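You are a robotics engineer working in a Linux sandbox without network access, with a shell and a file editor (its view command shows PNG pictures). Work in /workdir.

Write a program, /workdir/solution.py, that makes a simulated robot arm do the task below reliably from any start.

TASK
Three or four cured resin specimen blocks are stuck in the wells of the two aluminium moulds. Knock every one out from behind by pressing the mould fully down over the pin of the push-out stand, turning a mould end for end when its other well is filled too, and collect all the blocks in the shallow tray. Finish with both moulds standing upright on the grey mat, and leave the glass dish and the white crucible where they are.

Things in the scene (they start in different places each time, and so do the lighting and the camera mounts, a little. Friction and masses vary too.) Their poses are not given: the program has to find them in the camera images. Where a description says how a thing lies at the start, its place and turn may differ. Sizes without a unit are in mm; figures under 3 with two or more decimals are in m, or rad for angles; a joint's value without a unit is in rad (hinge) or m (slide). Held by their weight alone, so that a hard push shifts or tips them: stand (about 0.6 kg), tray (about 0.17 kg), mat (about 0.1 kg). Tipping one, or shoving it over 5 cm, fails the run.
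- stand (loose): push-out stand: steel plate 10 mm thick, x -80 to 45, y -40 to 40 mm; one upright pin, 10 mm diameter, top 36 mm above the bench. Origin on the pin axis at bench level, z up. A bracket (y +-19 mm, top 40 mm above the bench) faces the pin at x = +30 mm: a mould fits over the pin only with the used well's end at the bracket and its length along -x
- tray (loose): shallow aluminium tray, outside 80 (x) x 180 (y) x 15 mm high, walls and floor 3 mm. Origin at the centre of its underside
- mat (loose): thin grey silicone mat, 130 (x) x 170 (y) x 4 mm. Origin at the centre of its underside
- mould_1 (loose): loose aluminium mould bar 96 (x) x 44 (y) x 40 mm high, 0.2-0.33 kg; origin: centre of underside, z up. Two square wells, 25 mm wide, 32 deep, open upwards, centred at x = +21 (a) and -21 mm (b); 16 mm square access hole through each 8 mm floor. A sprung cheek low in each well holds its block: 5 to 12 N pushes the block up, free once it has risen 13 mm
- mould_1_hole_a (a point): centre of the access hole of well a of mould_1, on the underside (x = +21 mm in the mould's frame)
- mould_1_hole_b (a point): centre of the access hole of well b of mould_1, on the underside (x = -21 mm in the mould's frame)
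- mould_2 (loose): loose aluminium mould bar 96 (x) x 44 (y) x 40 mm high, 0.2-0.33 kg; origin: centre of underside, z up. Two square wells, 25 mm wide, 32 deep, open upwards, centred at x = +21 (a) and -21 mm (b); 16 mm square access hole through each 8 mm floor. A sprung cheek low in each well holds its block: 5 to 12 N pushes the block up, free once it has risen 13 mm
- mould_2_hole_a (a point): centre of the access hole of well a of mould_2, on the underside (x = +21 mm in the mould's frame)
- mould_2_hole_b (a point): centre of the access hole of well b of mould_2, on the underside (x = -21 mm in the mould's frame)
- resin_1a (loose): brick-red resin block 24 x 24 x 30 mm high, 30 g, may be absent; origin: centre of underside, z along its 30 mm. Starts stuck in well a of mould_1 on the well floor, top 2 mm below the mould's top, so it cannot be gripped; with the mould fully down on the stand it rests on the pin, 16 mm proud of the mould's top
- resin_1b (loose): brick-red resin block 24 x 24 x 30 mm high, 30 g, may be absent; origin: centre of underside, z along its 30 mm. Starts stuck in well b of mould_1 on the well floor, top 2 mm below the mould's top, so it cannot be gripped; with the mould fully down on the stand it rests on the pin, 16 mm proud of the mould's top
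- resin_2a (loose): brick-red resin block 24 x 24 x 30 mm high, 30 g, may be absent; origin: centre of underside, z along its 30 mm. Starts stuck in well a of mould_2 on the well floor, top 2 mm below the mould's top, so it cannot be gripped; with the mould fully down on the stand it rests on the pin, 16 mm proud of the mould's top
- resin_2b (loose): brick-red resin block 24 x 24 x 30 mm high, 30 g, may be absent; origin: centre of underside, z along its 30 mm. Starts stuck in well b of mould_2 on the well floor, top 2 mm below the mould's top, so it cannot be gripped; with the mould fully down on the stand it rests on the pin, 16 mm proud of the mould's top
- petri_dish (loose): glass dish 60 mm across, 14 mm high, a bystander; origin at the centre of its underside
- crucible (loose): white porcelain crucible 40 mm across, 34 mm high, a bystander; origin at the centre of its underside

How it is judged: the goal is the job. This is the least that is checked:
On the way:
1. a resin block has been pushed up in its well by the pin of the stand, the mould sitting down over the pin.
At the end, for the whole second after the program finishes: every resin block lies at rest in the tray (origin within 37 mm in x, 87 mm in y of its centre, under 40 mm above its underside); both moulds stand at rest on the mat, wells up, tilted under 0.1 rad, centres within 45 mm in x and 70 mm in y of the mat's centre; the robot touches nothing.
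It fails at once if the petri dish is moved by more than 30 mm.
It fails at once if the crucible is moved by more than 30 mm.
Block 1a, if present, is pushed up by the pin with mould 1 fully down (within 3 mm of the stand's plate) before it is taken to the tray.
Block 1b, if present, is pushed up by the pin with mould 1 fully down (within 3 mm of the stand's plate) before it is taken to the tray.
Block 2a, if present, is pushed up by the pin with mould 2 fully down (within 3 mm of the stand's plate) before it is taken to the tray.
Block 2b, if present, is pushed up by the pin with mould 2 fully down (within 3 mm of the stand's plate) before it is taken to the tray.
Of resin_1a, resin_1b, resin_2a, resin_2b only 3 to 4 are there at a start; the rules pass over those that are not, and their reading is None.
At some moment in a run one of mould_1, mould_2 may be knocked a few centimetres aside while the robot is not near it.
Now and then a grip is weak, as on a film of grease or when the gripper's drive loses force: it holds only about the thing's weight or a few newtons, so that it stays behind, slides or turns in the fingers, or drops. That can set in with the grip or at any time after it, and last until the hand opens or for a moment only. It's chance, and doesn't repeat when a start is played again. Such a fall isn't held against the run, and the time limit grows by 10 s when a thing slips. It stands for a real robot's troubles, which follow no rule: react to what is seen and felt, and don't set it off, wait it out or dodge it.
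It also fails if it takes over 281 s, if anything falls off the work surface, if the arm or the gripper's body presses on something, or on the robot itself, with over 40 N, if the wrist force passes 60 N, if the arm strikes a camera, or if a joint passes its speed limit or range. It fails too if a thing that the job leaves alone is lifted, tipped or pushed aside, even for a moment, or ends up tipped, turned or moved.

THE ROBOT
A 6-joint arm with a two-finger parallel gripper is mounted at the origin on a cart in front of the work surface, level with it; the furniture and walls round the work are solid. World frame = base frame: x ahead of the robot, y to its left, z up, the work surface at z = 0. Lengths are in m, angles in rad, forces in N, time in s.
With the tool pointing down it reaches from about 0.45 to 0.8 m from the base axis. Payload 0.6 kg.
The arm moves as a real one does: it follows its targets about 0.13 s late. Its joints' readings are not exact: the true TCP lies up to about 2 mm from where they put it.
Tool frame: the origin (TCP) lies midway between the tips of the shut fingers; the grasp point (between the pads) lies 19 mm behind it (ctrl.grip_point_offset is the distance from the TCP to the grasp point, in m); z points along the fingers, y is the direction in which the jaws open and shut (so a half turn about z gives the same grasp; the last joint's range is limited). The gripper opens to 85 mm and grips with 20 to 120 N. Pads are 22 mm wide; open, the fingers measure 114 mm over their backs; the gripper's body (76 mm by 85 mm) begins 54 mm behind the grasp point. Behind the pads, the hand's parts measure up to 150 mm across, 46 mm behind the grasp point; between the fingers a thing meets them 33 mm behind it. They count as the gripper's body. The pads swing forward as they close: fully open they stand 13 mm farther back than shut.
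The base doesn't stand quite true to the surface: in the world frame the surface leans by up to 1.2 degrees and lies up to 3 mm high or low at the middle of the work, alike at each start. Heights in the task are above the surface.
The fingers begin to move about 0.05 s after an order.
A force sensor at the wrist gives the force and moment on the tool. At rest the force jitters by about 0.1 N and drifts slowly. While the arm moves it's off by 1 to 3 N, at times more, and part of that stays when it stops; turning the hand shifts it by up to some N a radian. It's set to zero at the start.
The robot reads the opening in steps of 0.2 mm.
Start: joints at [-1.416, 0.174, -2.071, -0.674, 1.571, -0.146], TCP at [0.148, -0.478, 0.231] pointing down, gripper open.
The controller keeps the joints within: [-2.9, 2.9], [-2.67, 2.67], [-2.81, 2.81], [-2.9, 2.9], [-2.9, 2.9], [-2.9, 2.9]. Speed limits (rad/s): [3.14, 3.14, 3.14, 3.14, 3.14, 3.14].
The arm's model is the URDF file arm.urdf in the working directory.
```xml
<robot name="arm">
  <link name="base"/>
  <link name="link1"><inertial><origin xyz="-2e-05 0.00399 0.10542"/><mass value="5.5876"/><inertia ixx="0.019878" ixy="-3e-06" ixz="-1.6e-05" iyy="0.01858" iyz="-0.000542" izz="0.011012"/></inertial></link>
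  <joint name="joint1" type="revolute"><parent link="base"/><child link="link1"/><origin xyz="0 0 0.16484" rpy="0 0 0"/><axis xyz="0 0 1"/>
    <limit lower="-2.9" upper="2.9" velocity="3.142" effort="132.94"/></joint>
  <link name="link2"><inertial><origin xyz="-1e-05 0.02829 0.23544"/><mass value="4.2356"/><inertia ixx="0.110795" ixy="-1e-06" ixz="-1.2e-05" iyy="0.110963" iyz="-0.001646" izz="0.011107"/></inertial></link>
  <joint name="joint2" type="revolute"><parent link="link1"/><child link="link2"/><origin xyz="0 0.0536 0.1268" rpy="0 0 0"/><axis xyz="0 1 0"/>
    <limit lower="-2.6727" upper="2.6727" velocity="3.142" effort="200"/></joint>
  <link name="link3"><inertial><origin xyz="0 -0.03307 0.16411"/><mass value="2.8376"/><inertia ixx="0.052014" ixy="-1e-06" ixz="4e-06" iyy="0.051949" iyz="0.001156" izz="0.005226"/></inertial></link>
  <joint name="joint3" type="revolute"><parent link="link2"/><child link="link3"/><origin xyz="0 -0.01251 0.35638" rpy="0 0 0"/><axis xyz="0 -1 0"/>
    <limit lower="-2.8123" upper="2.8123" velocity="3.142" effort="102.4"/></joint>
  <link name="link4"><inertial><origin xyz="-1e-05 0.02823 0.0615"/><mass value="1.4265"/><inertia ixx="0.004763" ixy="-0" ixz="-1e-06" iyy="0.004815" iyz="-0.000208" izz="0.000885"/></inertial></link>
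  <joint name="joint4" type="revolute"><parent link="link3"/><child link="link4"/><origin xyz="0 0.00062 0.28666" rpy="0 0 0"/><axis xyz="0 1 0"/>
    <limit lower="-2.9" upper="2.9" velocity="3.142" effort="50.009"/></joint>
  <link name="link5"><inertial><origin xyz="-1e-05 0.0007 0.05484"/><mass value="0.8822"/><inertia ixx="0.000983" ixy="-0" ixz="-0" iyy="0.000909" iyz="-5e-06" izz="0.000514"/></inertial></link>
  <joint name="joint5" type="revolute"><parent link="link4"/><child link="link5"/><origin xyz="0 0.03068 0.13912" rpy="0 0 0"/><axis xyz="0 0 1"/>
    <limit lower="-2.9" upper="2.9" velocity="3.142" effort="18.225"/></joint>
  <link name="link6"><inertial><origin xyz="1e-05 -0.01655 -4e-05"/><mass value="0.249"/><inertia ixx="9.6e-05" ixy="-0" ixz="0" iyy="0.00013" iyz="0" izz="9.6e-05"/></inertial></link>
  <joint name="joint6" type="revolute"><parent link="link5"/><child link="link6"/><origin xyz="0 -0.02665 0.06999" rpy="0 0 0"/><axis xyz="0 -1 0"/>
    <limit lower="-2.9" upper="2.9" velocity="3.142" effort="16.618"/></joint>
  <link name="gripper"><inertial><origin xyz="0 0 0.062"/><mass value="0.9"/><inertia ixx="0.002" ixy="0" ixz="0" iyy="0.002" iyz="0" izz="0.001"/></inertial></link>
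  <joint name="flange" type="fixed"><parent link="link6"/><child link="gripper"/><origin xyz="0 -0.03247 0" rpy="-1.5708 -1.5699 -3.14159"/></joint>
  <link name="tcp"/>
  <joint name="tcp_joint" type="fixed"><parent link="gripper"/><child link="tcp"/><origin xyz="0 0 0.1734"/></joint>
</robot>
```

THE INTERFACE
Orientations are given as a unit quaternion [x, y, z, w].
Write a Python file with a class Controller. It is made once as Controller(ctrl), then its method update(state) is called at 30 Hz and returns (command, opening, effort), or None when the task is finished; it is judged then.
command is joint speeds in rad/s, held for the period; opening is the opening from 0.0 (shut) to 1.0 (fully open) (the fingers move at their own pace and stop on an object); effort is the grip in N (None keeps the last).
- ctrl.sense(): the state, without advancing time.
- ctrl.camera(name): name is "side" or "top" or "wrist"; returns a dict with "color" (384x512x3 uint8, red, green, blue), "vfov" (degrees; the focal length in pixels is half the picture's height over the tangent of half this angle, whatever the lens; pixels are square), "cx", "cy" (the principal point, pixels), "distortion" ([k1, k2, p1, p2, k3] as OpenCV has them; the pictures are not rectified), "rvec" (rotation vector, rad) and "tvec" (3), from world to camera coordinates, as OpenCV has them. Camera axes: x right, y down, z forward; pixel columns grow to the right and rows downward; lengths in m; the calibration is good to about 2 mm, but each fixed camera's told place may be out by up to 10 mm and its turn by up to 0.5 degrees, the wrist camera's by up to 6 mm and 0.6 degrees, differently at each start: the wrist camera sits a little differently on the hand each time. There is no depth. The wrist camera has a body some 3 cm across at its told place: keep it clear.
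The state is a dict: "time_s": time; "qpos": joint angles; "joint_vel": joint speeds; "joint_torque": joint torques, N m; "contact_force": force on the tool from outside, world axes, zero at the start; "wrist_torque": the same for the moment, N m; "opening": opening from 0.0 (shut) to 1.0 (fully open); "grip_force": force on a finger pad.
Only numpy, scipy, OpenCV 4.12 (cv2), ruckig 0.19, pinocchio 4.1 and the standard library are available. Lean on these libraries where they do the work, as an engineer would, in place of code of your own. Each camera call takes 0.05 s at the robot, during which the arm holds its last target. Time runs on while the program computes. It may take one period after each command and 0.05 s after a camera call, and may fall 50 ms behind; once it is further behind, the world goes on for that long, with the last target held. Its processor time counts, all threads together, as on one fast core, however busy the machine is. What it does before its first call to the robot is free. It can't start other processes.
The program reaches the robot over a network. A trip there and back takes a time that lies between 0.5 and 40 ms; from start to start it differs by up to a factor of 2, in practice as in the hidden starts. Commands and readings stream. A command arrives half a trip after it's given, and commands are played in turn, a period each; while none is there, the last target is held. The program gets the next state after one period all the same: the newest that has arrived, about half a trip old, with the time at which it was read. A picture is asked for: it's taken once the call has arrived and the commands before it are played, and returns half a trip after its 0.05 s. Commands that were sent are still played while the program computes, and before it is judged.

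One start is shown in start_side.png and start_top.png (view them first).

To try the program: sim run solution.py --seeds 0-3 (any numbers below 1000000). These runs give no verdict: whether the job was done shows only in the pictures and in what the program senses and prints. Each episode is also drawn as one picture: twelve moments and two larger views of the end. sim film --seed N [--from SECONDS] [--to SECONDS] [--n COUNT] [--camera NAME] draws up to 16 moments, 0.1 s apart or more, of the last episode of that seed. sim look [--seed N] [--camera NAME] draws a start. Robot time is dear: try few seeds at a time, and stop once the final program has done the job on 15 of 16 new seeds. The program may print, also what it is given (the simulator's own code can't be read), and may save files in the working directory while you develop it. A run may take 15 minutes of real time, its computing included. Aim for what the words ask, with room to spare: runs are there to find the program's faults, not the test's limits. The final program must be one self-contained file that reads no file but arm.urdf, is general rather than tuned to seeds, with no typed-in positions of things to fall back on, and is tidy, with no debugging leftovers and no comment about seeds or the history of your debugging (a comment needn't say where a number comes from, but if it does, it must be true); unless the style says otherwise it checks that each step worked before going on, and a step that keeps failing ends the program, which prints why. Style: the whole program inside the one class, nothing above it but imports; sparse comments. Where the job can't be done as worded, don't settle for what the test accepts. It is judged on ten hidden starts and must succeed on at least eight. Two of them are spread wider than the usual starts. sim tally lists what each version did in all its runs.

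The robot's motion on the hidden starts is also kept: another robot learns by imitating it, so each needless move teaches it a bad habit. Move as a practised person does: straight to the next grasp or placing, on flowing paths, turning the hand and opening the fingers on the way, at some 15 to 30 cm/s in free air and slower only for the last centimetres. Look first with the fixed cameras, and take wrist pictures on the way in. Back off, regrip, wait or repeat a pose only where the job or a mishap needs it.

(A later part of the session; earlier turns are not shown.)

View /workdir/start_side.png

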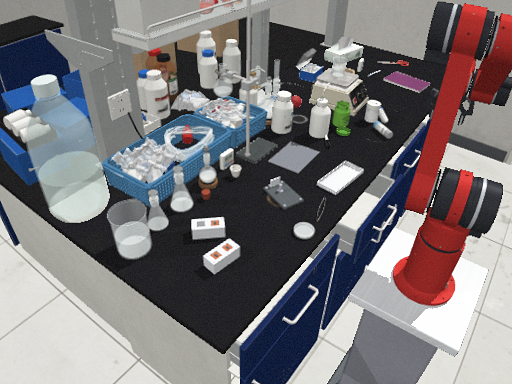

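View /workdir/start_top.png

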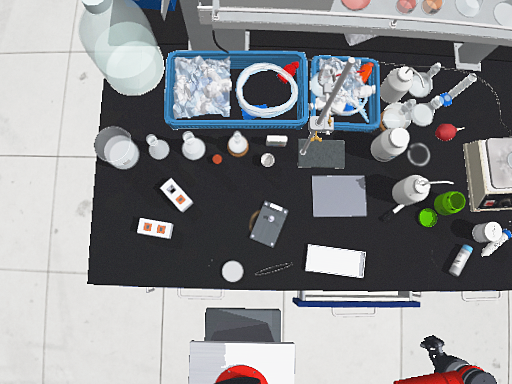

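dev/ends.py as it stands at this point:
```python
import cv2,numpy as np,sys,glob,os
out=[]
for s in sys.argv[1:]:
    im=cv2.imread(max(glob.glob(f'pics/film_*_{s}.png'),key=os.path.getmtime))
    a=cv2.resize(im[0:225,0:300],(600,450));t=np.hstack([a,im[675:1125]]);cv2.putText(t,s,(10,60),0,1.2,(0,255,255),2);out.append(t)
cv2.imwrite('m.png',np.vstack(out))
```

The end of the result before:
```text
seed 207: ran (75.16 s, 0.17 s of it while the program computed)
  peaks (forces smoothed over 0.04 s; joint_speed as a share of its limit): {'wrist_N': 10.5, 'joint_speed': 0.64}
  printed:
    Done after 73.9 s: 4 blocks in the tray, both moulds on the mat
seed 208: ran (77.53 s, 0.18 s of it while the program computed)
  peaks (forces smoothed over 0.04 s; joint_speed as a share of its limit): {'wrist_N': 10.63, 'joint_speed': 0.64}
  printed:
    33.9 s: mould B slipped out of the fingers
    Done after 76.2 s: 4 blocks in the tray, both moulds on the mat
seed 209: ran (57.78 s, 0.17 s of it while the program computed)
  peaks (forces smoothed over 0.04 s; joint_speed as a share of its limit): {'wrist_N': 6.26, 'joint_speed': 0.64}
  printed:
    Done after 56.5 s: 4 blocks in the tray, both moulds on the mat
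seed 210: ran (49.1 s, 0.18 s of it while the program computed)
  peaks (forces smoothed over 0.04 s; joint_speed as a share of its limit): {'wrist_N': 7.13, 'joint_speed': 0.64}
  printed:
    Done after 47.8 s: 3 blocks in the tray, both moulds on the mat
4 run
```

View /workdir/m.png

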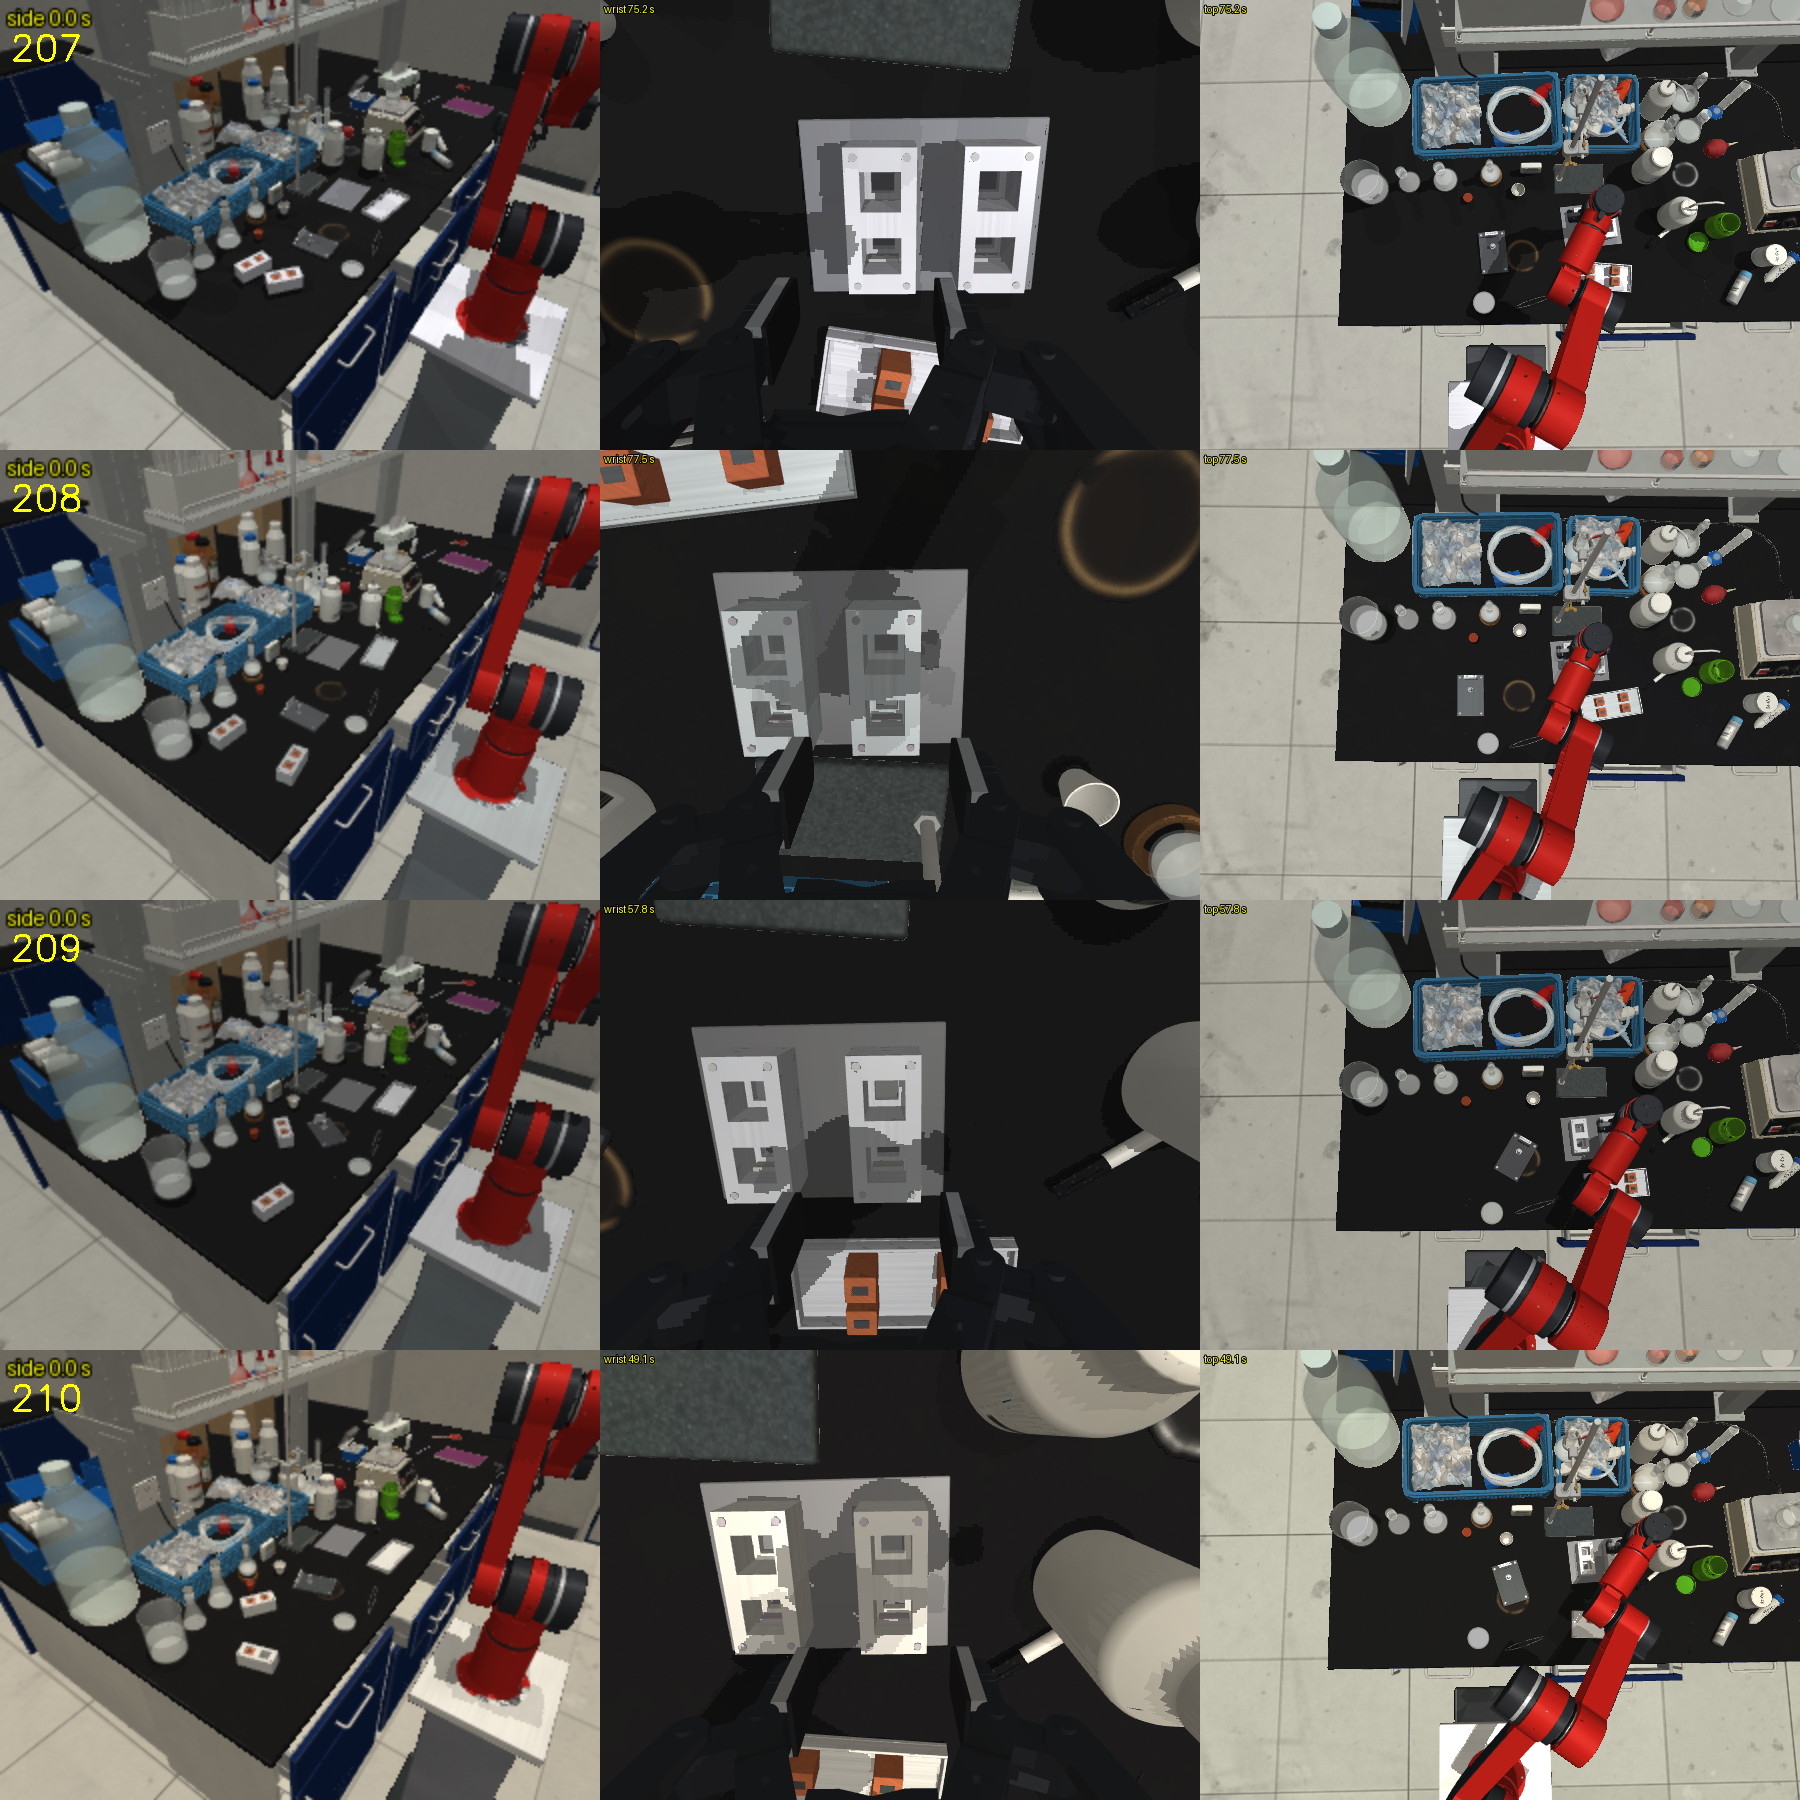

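```bash
cd /workdir && sim run solution.py --seeds 211-215 | grep -v drawn && python dev/ends.py 211 212 213 214 215
```

View /workdir/m.png

```text
seed 211: ran (62.68 s, 0.17 s of it while the program computed)
  peaks (forces smoothed over 0.04 s; joint_speed as a share of its limit): {'wrist_N': 5.71, 'joint_speed': 0.64}
  printed:
    Done after 61.4 s: 4 blocks in the tray, both moulds on the mat
seed 212: ran (63.73 s, 0.18 s of it while the program computed)
  peaks (forces smoothed over 0.04 s; joint_speed as a share of its limit): {'wrist_N': 8.07, 'joint_speed': 0.64}
  printed:
    16.4 s: mould B slipped out of the fingers
    Done after 62.4 s: 4 blocks in the tray, both moulds on the mat
seed 213: ran (72.21 s, 0.26 s of it while the program computed)
  peaks (forces smoothed over 0.04 s; joint_speed as a share of its limit): {'wrist_N': 12.49, 'joint_speed': 0.64}
  printed:
    25.8 s: block slipped out of the fingers
    Done after 70.9 s: 4 blocks in the tray, both moulds on the mat
seed 214: ran (73.99 s, 0.26 s of it while the program computed)
  peaks (forces smoothed over 0.04 s; joint_speed as a share of its limit): {'wrist_N': 10.32, 'joint_speed': 0.64}
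  printed:
    26.2 s: block slipped out of the fingers
    Done after 72.7 s: 4 blocks in the tray, both moulds on the mat
seed 215: ran (56.39 s, 0.17 s of it while the program computed)
  peaks (forces smoothed over 0.04 s; joint_speed as a share of its limit): {'wrist_N': 6.37, 'joint_speed': 0.64}
  printed:
    Done after 55.1 s: 4 blocks in the tray, both moulds on the mat
5 run
```

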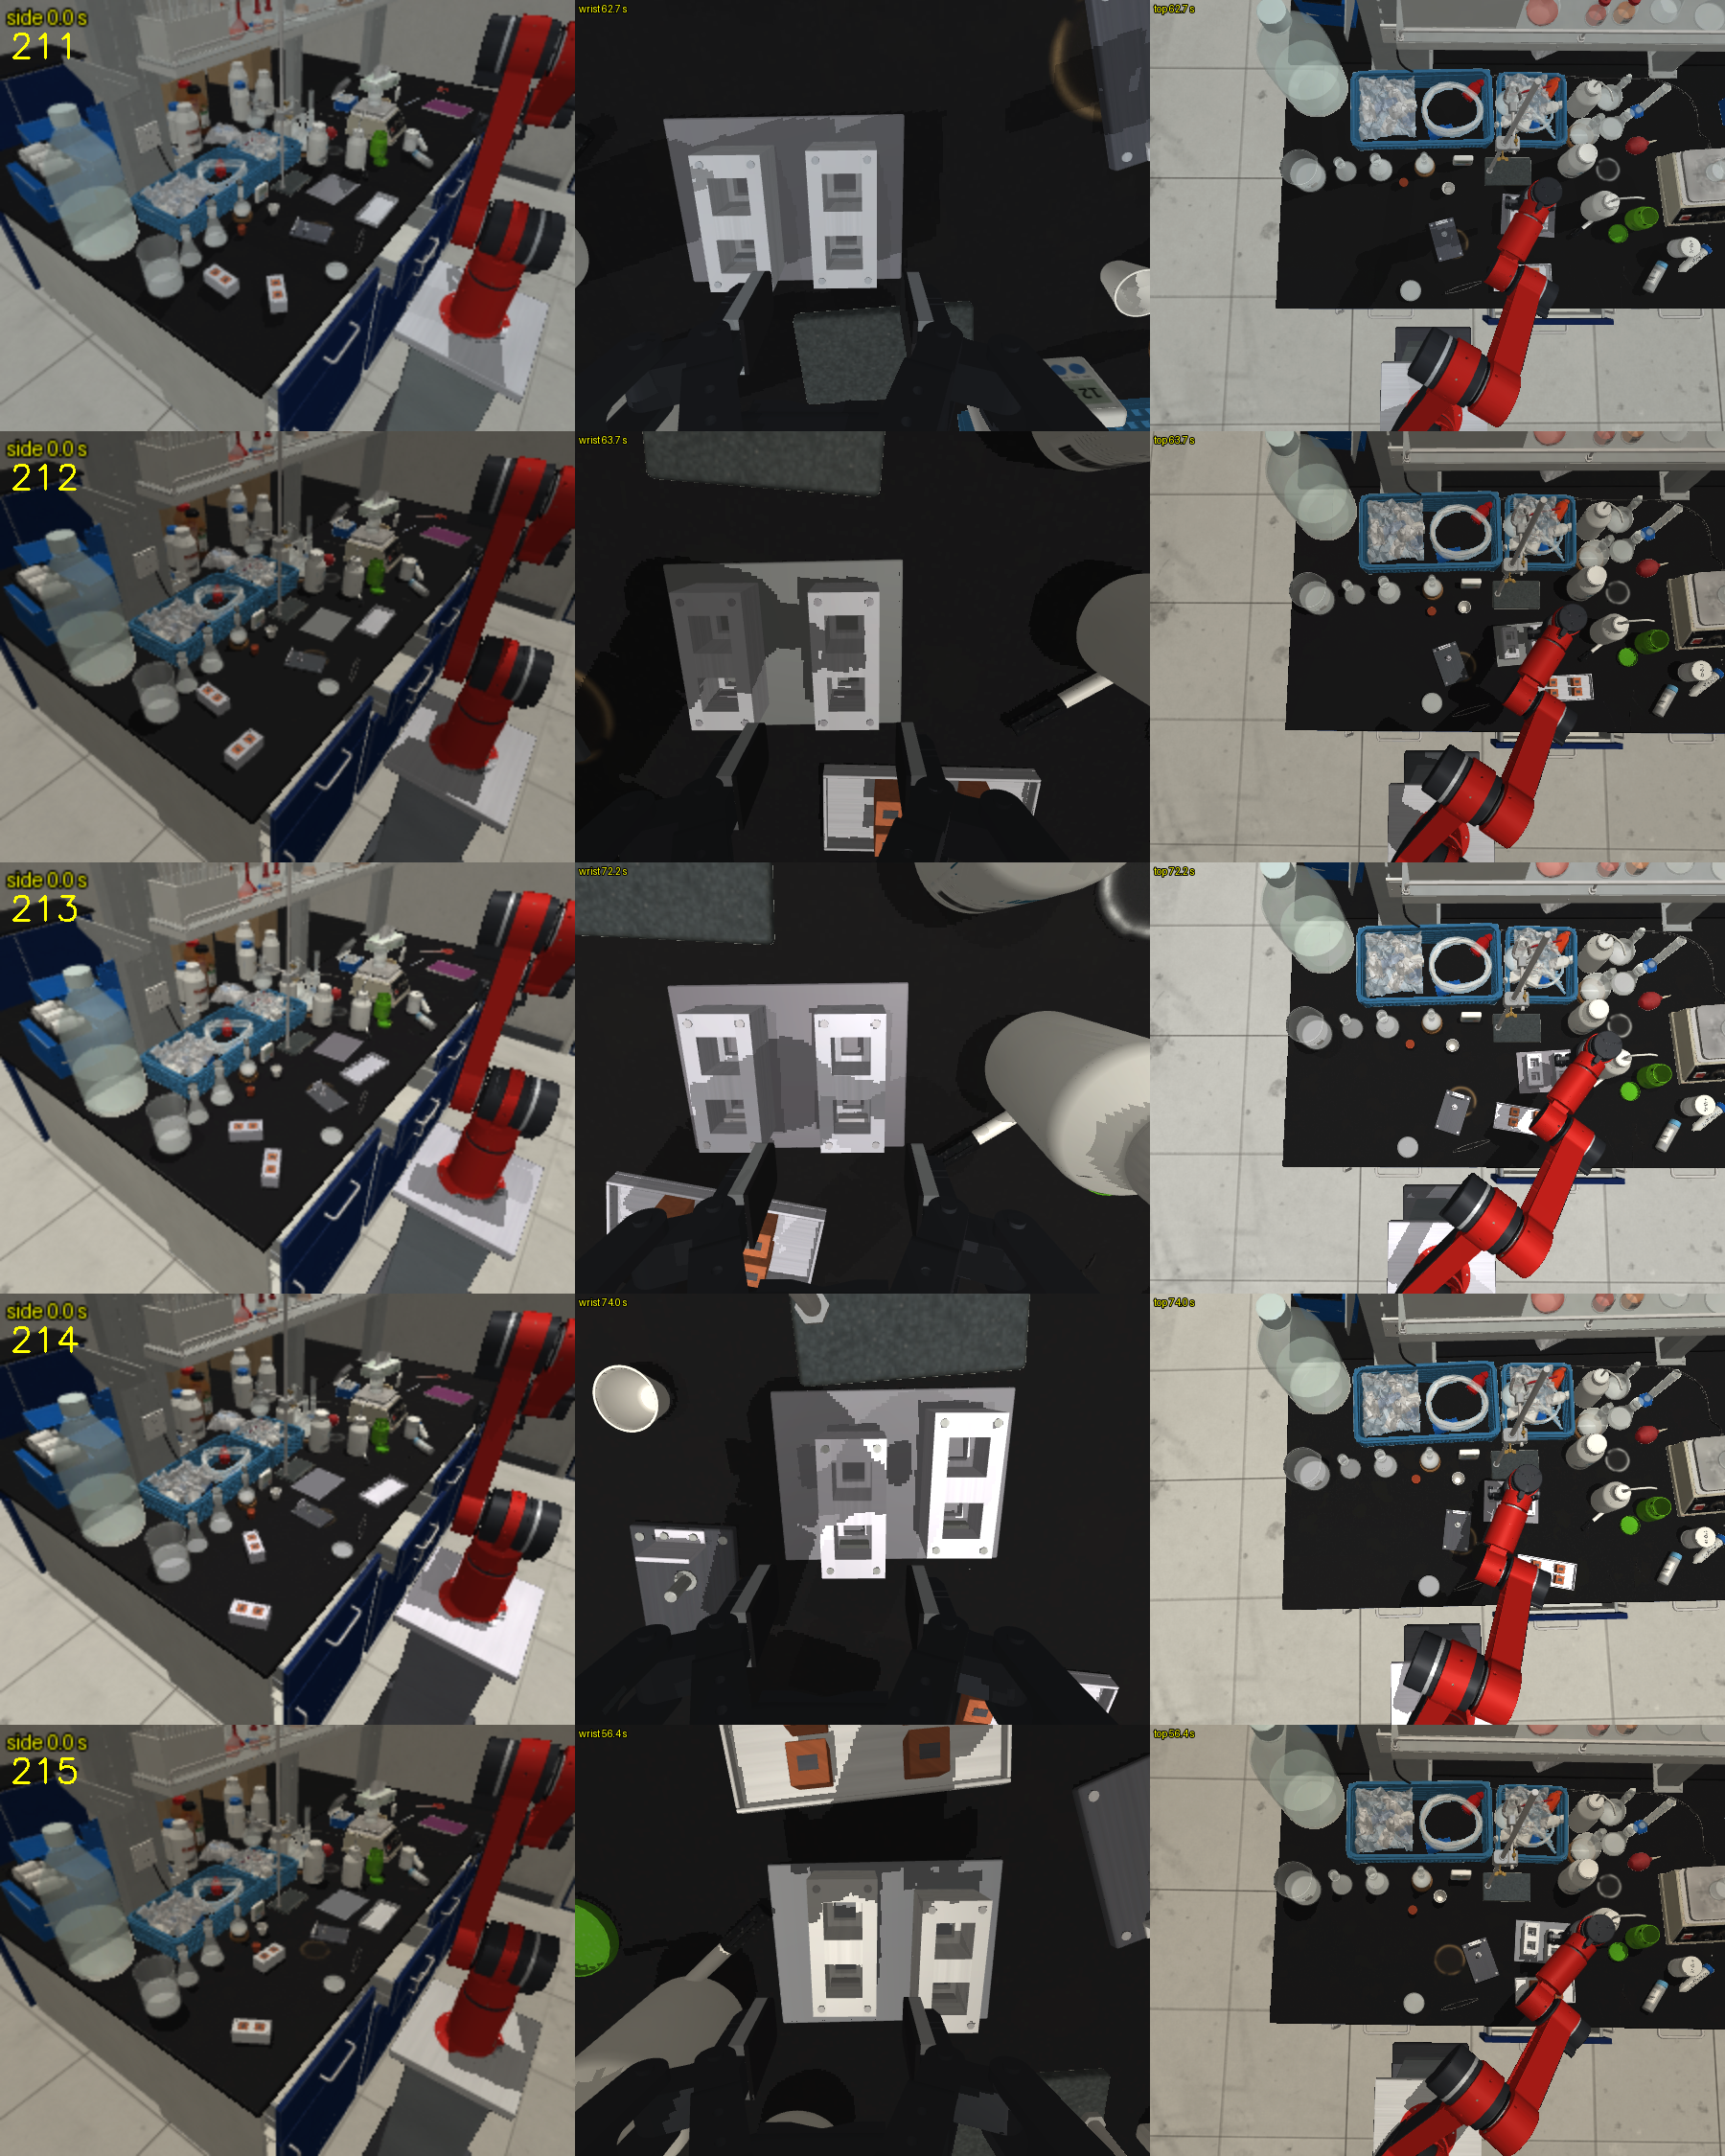

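```bash
cd /workdir && mkdir -p dev/f && for p in 200:46.4 201:57.3 202:64.8 203:57.6 204:61.4 205:67.9 206:68.8 207:73.9 208:76.2 209:56.5 210:47.8 211:61.4 212:62.4 213:70.9 214:72.7 215:55.1; do s=${p%:*}; t=$(python -c "print(round(${p#*:}-4.6,1))"); o=$(sim film --seed $s --from $t --to $(python -c "print($t+0.3)") --n 1 --camera top); cp $(echo "$o" | grep -o '/workdir/[^ ]*png' | tail -1) dev/f/$s.png; done; python - <<'E'
import cv2,numpy as np
out=[]
for s in range(200,216):
    im=cv2.imread(f'/workdir/dev/f/{s}.png');h,w=im.shape[:2]
    c=cv2.resize(im[int(h*.35):int(h*.8),int(w*.35):int(w*.85)],(480,324),interpolation=cv2.INTER_CUBIC);cv2.putText(c,str(s),(5,25),0,.9,(0,255,255),2);out.append(c)
print(h,w);cv2.imwrite('/workdir/m.png',np.vstack([np.hstack(out[i:i+4]) for i in range(0,16,4)]))
E
sim tally; md5sum solution.py
```

View /workdir/m.png

```text
450 1200
versions 1-4: 5 runs
version 5, dev/dev.py: 1 runs, on seeds 2; peak wrist force 26 N, highest fall 1 mm, largest shift of a thing to be left alone 0 mm
version 6, dev/dev.py: 1 runs, on seeds 2; peak wrist force 25 N, highest fall 0 mm, largest shift of a thing to be left alone 0 mm
version 7, dev/dev.py: 4 runs, on seeds 10-13; peak wrist force 32 N, highest fall 1 mm, largest shift of a thing to be left alone 0 mm
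version 8, dev/dev.py: 3 runs, on seeds 10-12; peak wrist force 22 N, highest fall 1 mm, largest shift of a thing to be left alone 0 mm
version 9, dev/dev.py: 2 runs, on seeds 14-15; peak wrist force 18 N, highest fall 58 mm, largest shift of a thing to be left alone 0 mm
version 10, dev/dev.py: 2 runs, on seeds 14-15; peak wrist force 27 N, highest fall 33 mm, largest shift of a thing to be left alone 0 mm
version 11, dev/dev.py: 2 runs, on seeds 15-16; peak wrist force 27 N, highest fall 37 mm, largest shift of a thing to be left alone 0 mm
version 12, dev/dev.py: 1 runs, on seeds 17; peak wrist force 9 N, highest fall 49 mm, largest shift of a thing to be left alone 0 mm
version 13, dev/dev.py: 4 runs, on seeds 50-53; peak wrist force 12 N, highest fall 0 mm, largest shift of a thing to be left alone 0 mm
version 14, solution.py: 4 runs, on seeds 100-103; peak wrist force 22 N, highest fall 1 mm, largest shift of a thing to be left alone 0 mm
version 15, dev/dev.py: 2 runs, on seeds 101-102; peak wrist force 11 N, highest fall 1 mm, largest shift of a thing to be left alone 0 mm
version 16, solution.py as it stands: 17 runs, on seeds 101,200-215; peak wrist force 13 N, highest fall 2 mm, largest shift of a thing to be left alone 0 mm
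3340f243a20654252e363a133b3e6571  solution.py
```

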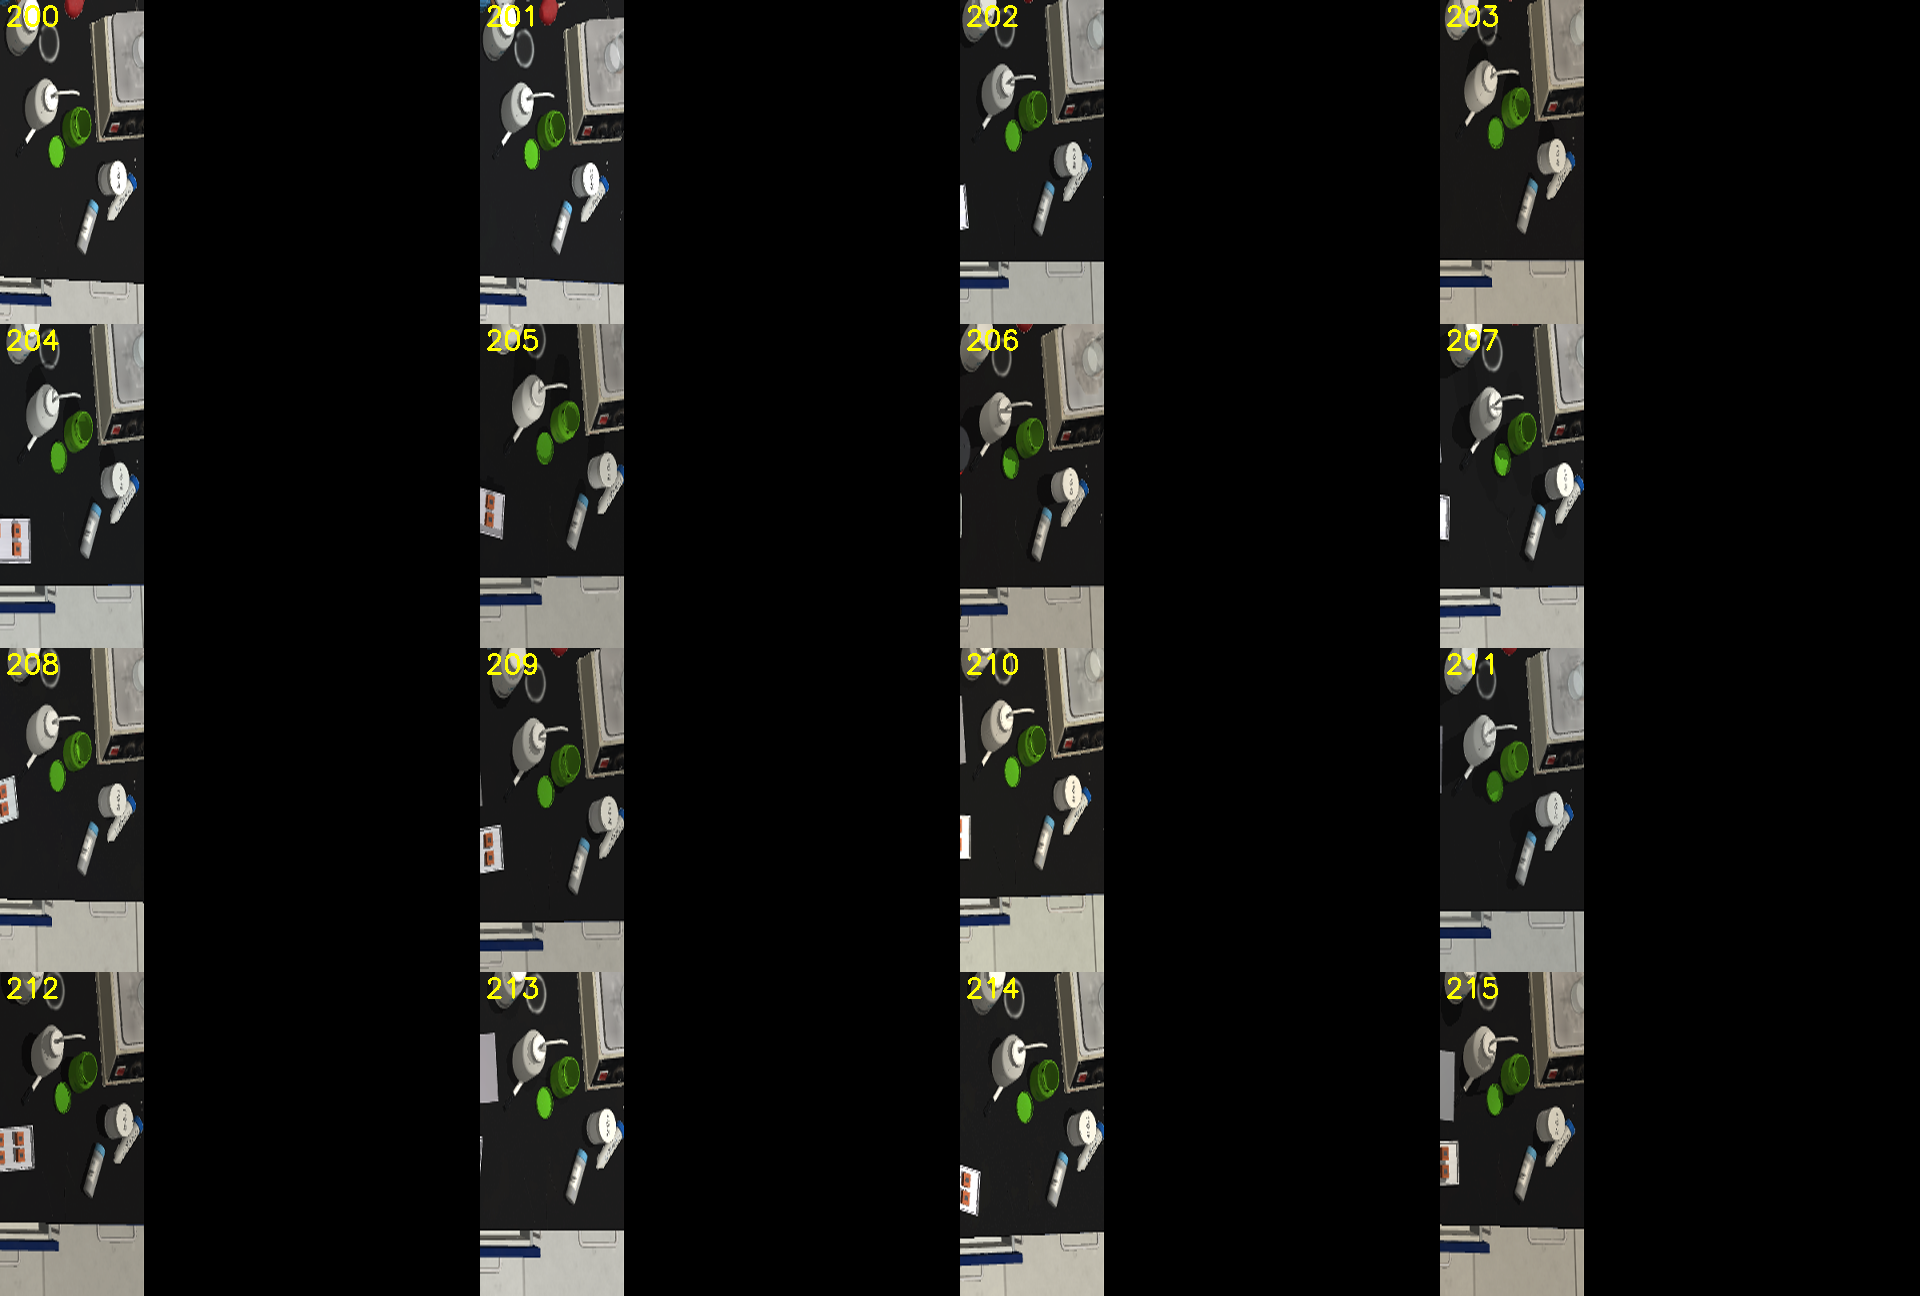

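```bash
cd /workdir && python - <<'E'
import cv2,numpy as np
out=[]
for s in range(200,216):
    im=cv2.imread(f'/workdir/dev/f/{s}.png')
    c=cv2.resize(im[170:335,230:475],(480,324),interpolation=cv2.INTER_CUBIC);cv2.putText(c,str(s),(5,25),0,.9,(0,255,255),2);out.append(c)
cv2.imwrite('/workdir/m.png',np.vstack([np.hstack(out[i:i+4]) for i in range(0,16,4)]))
E
```

View /workdir/m.png

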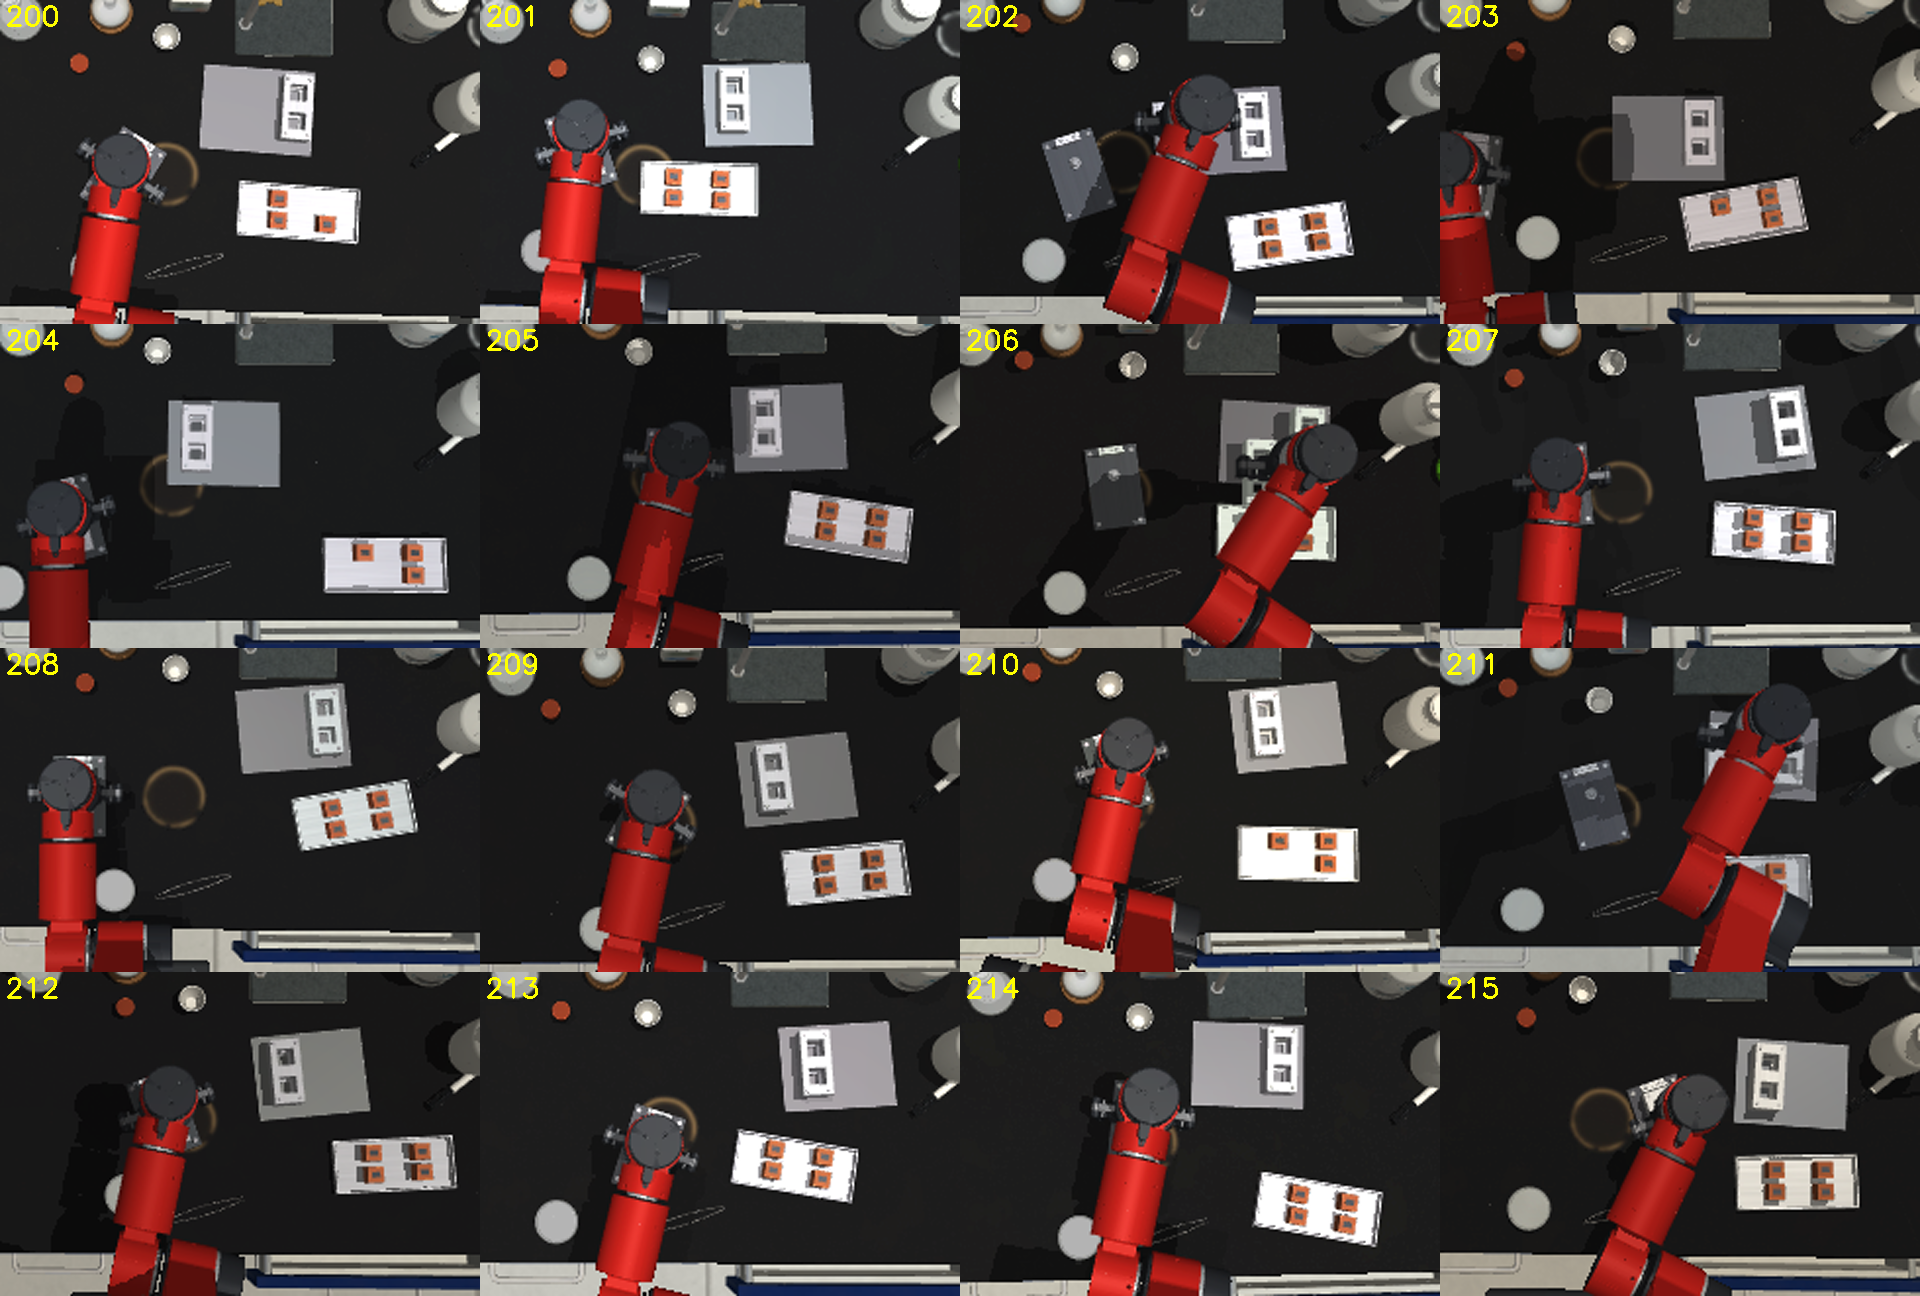

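```bash
cd /workdir && o=$(sim film --seed 211 --from 50 --to 58 --n 4 --camera top); cp $(echo "$o" | grep -o '/workdir/[^ ]*png' | tail -1) m.png; grep -nE 'seed|debug|TODO|open\(' solution.py; wc -l solution.py
```

View /workdir/m.png

```text
1351 solution.py
```

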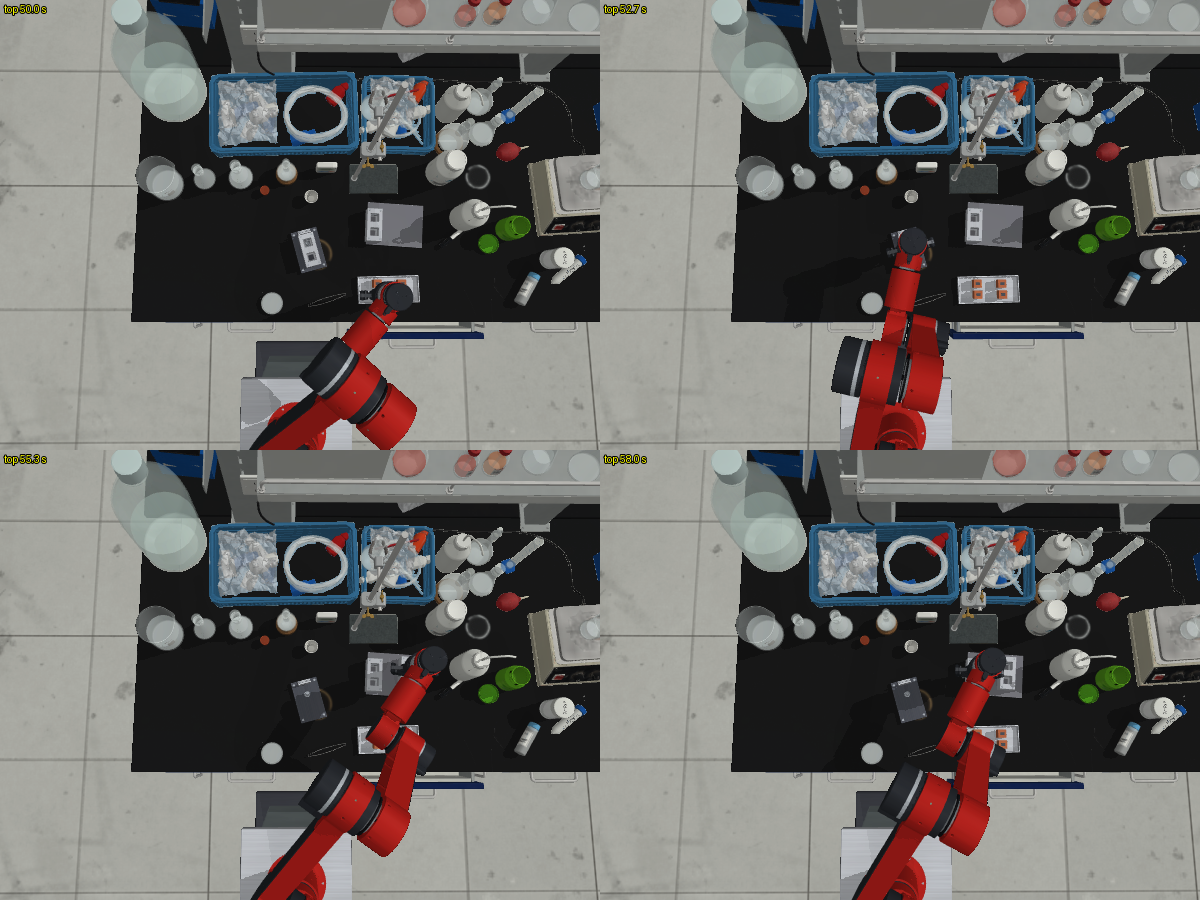

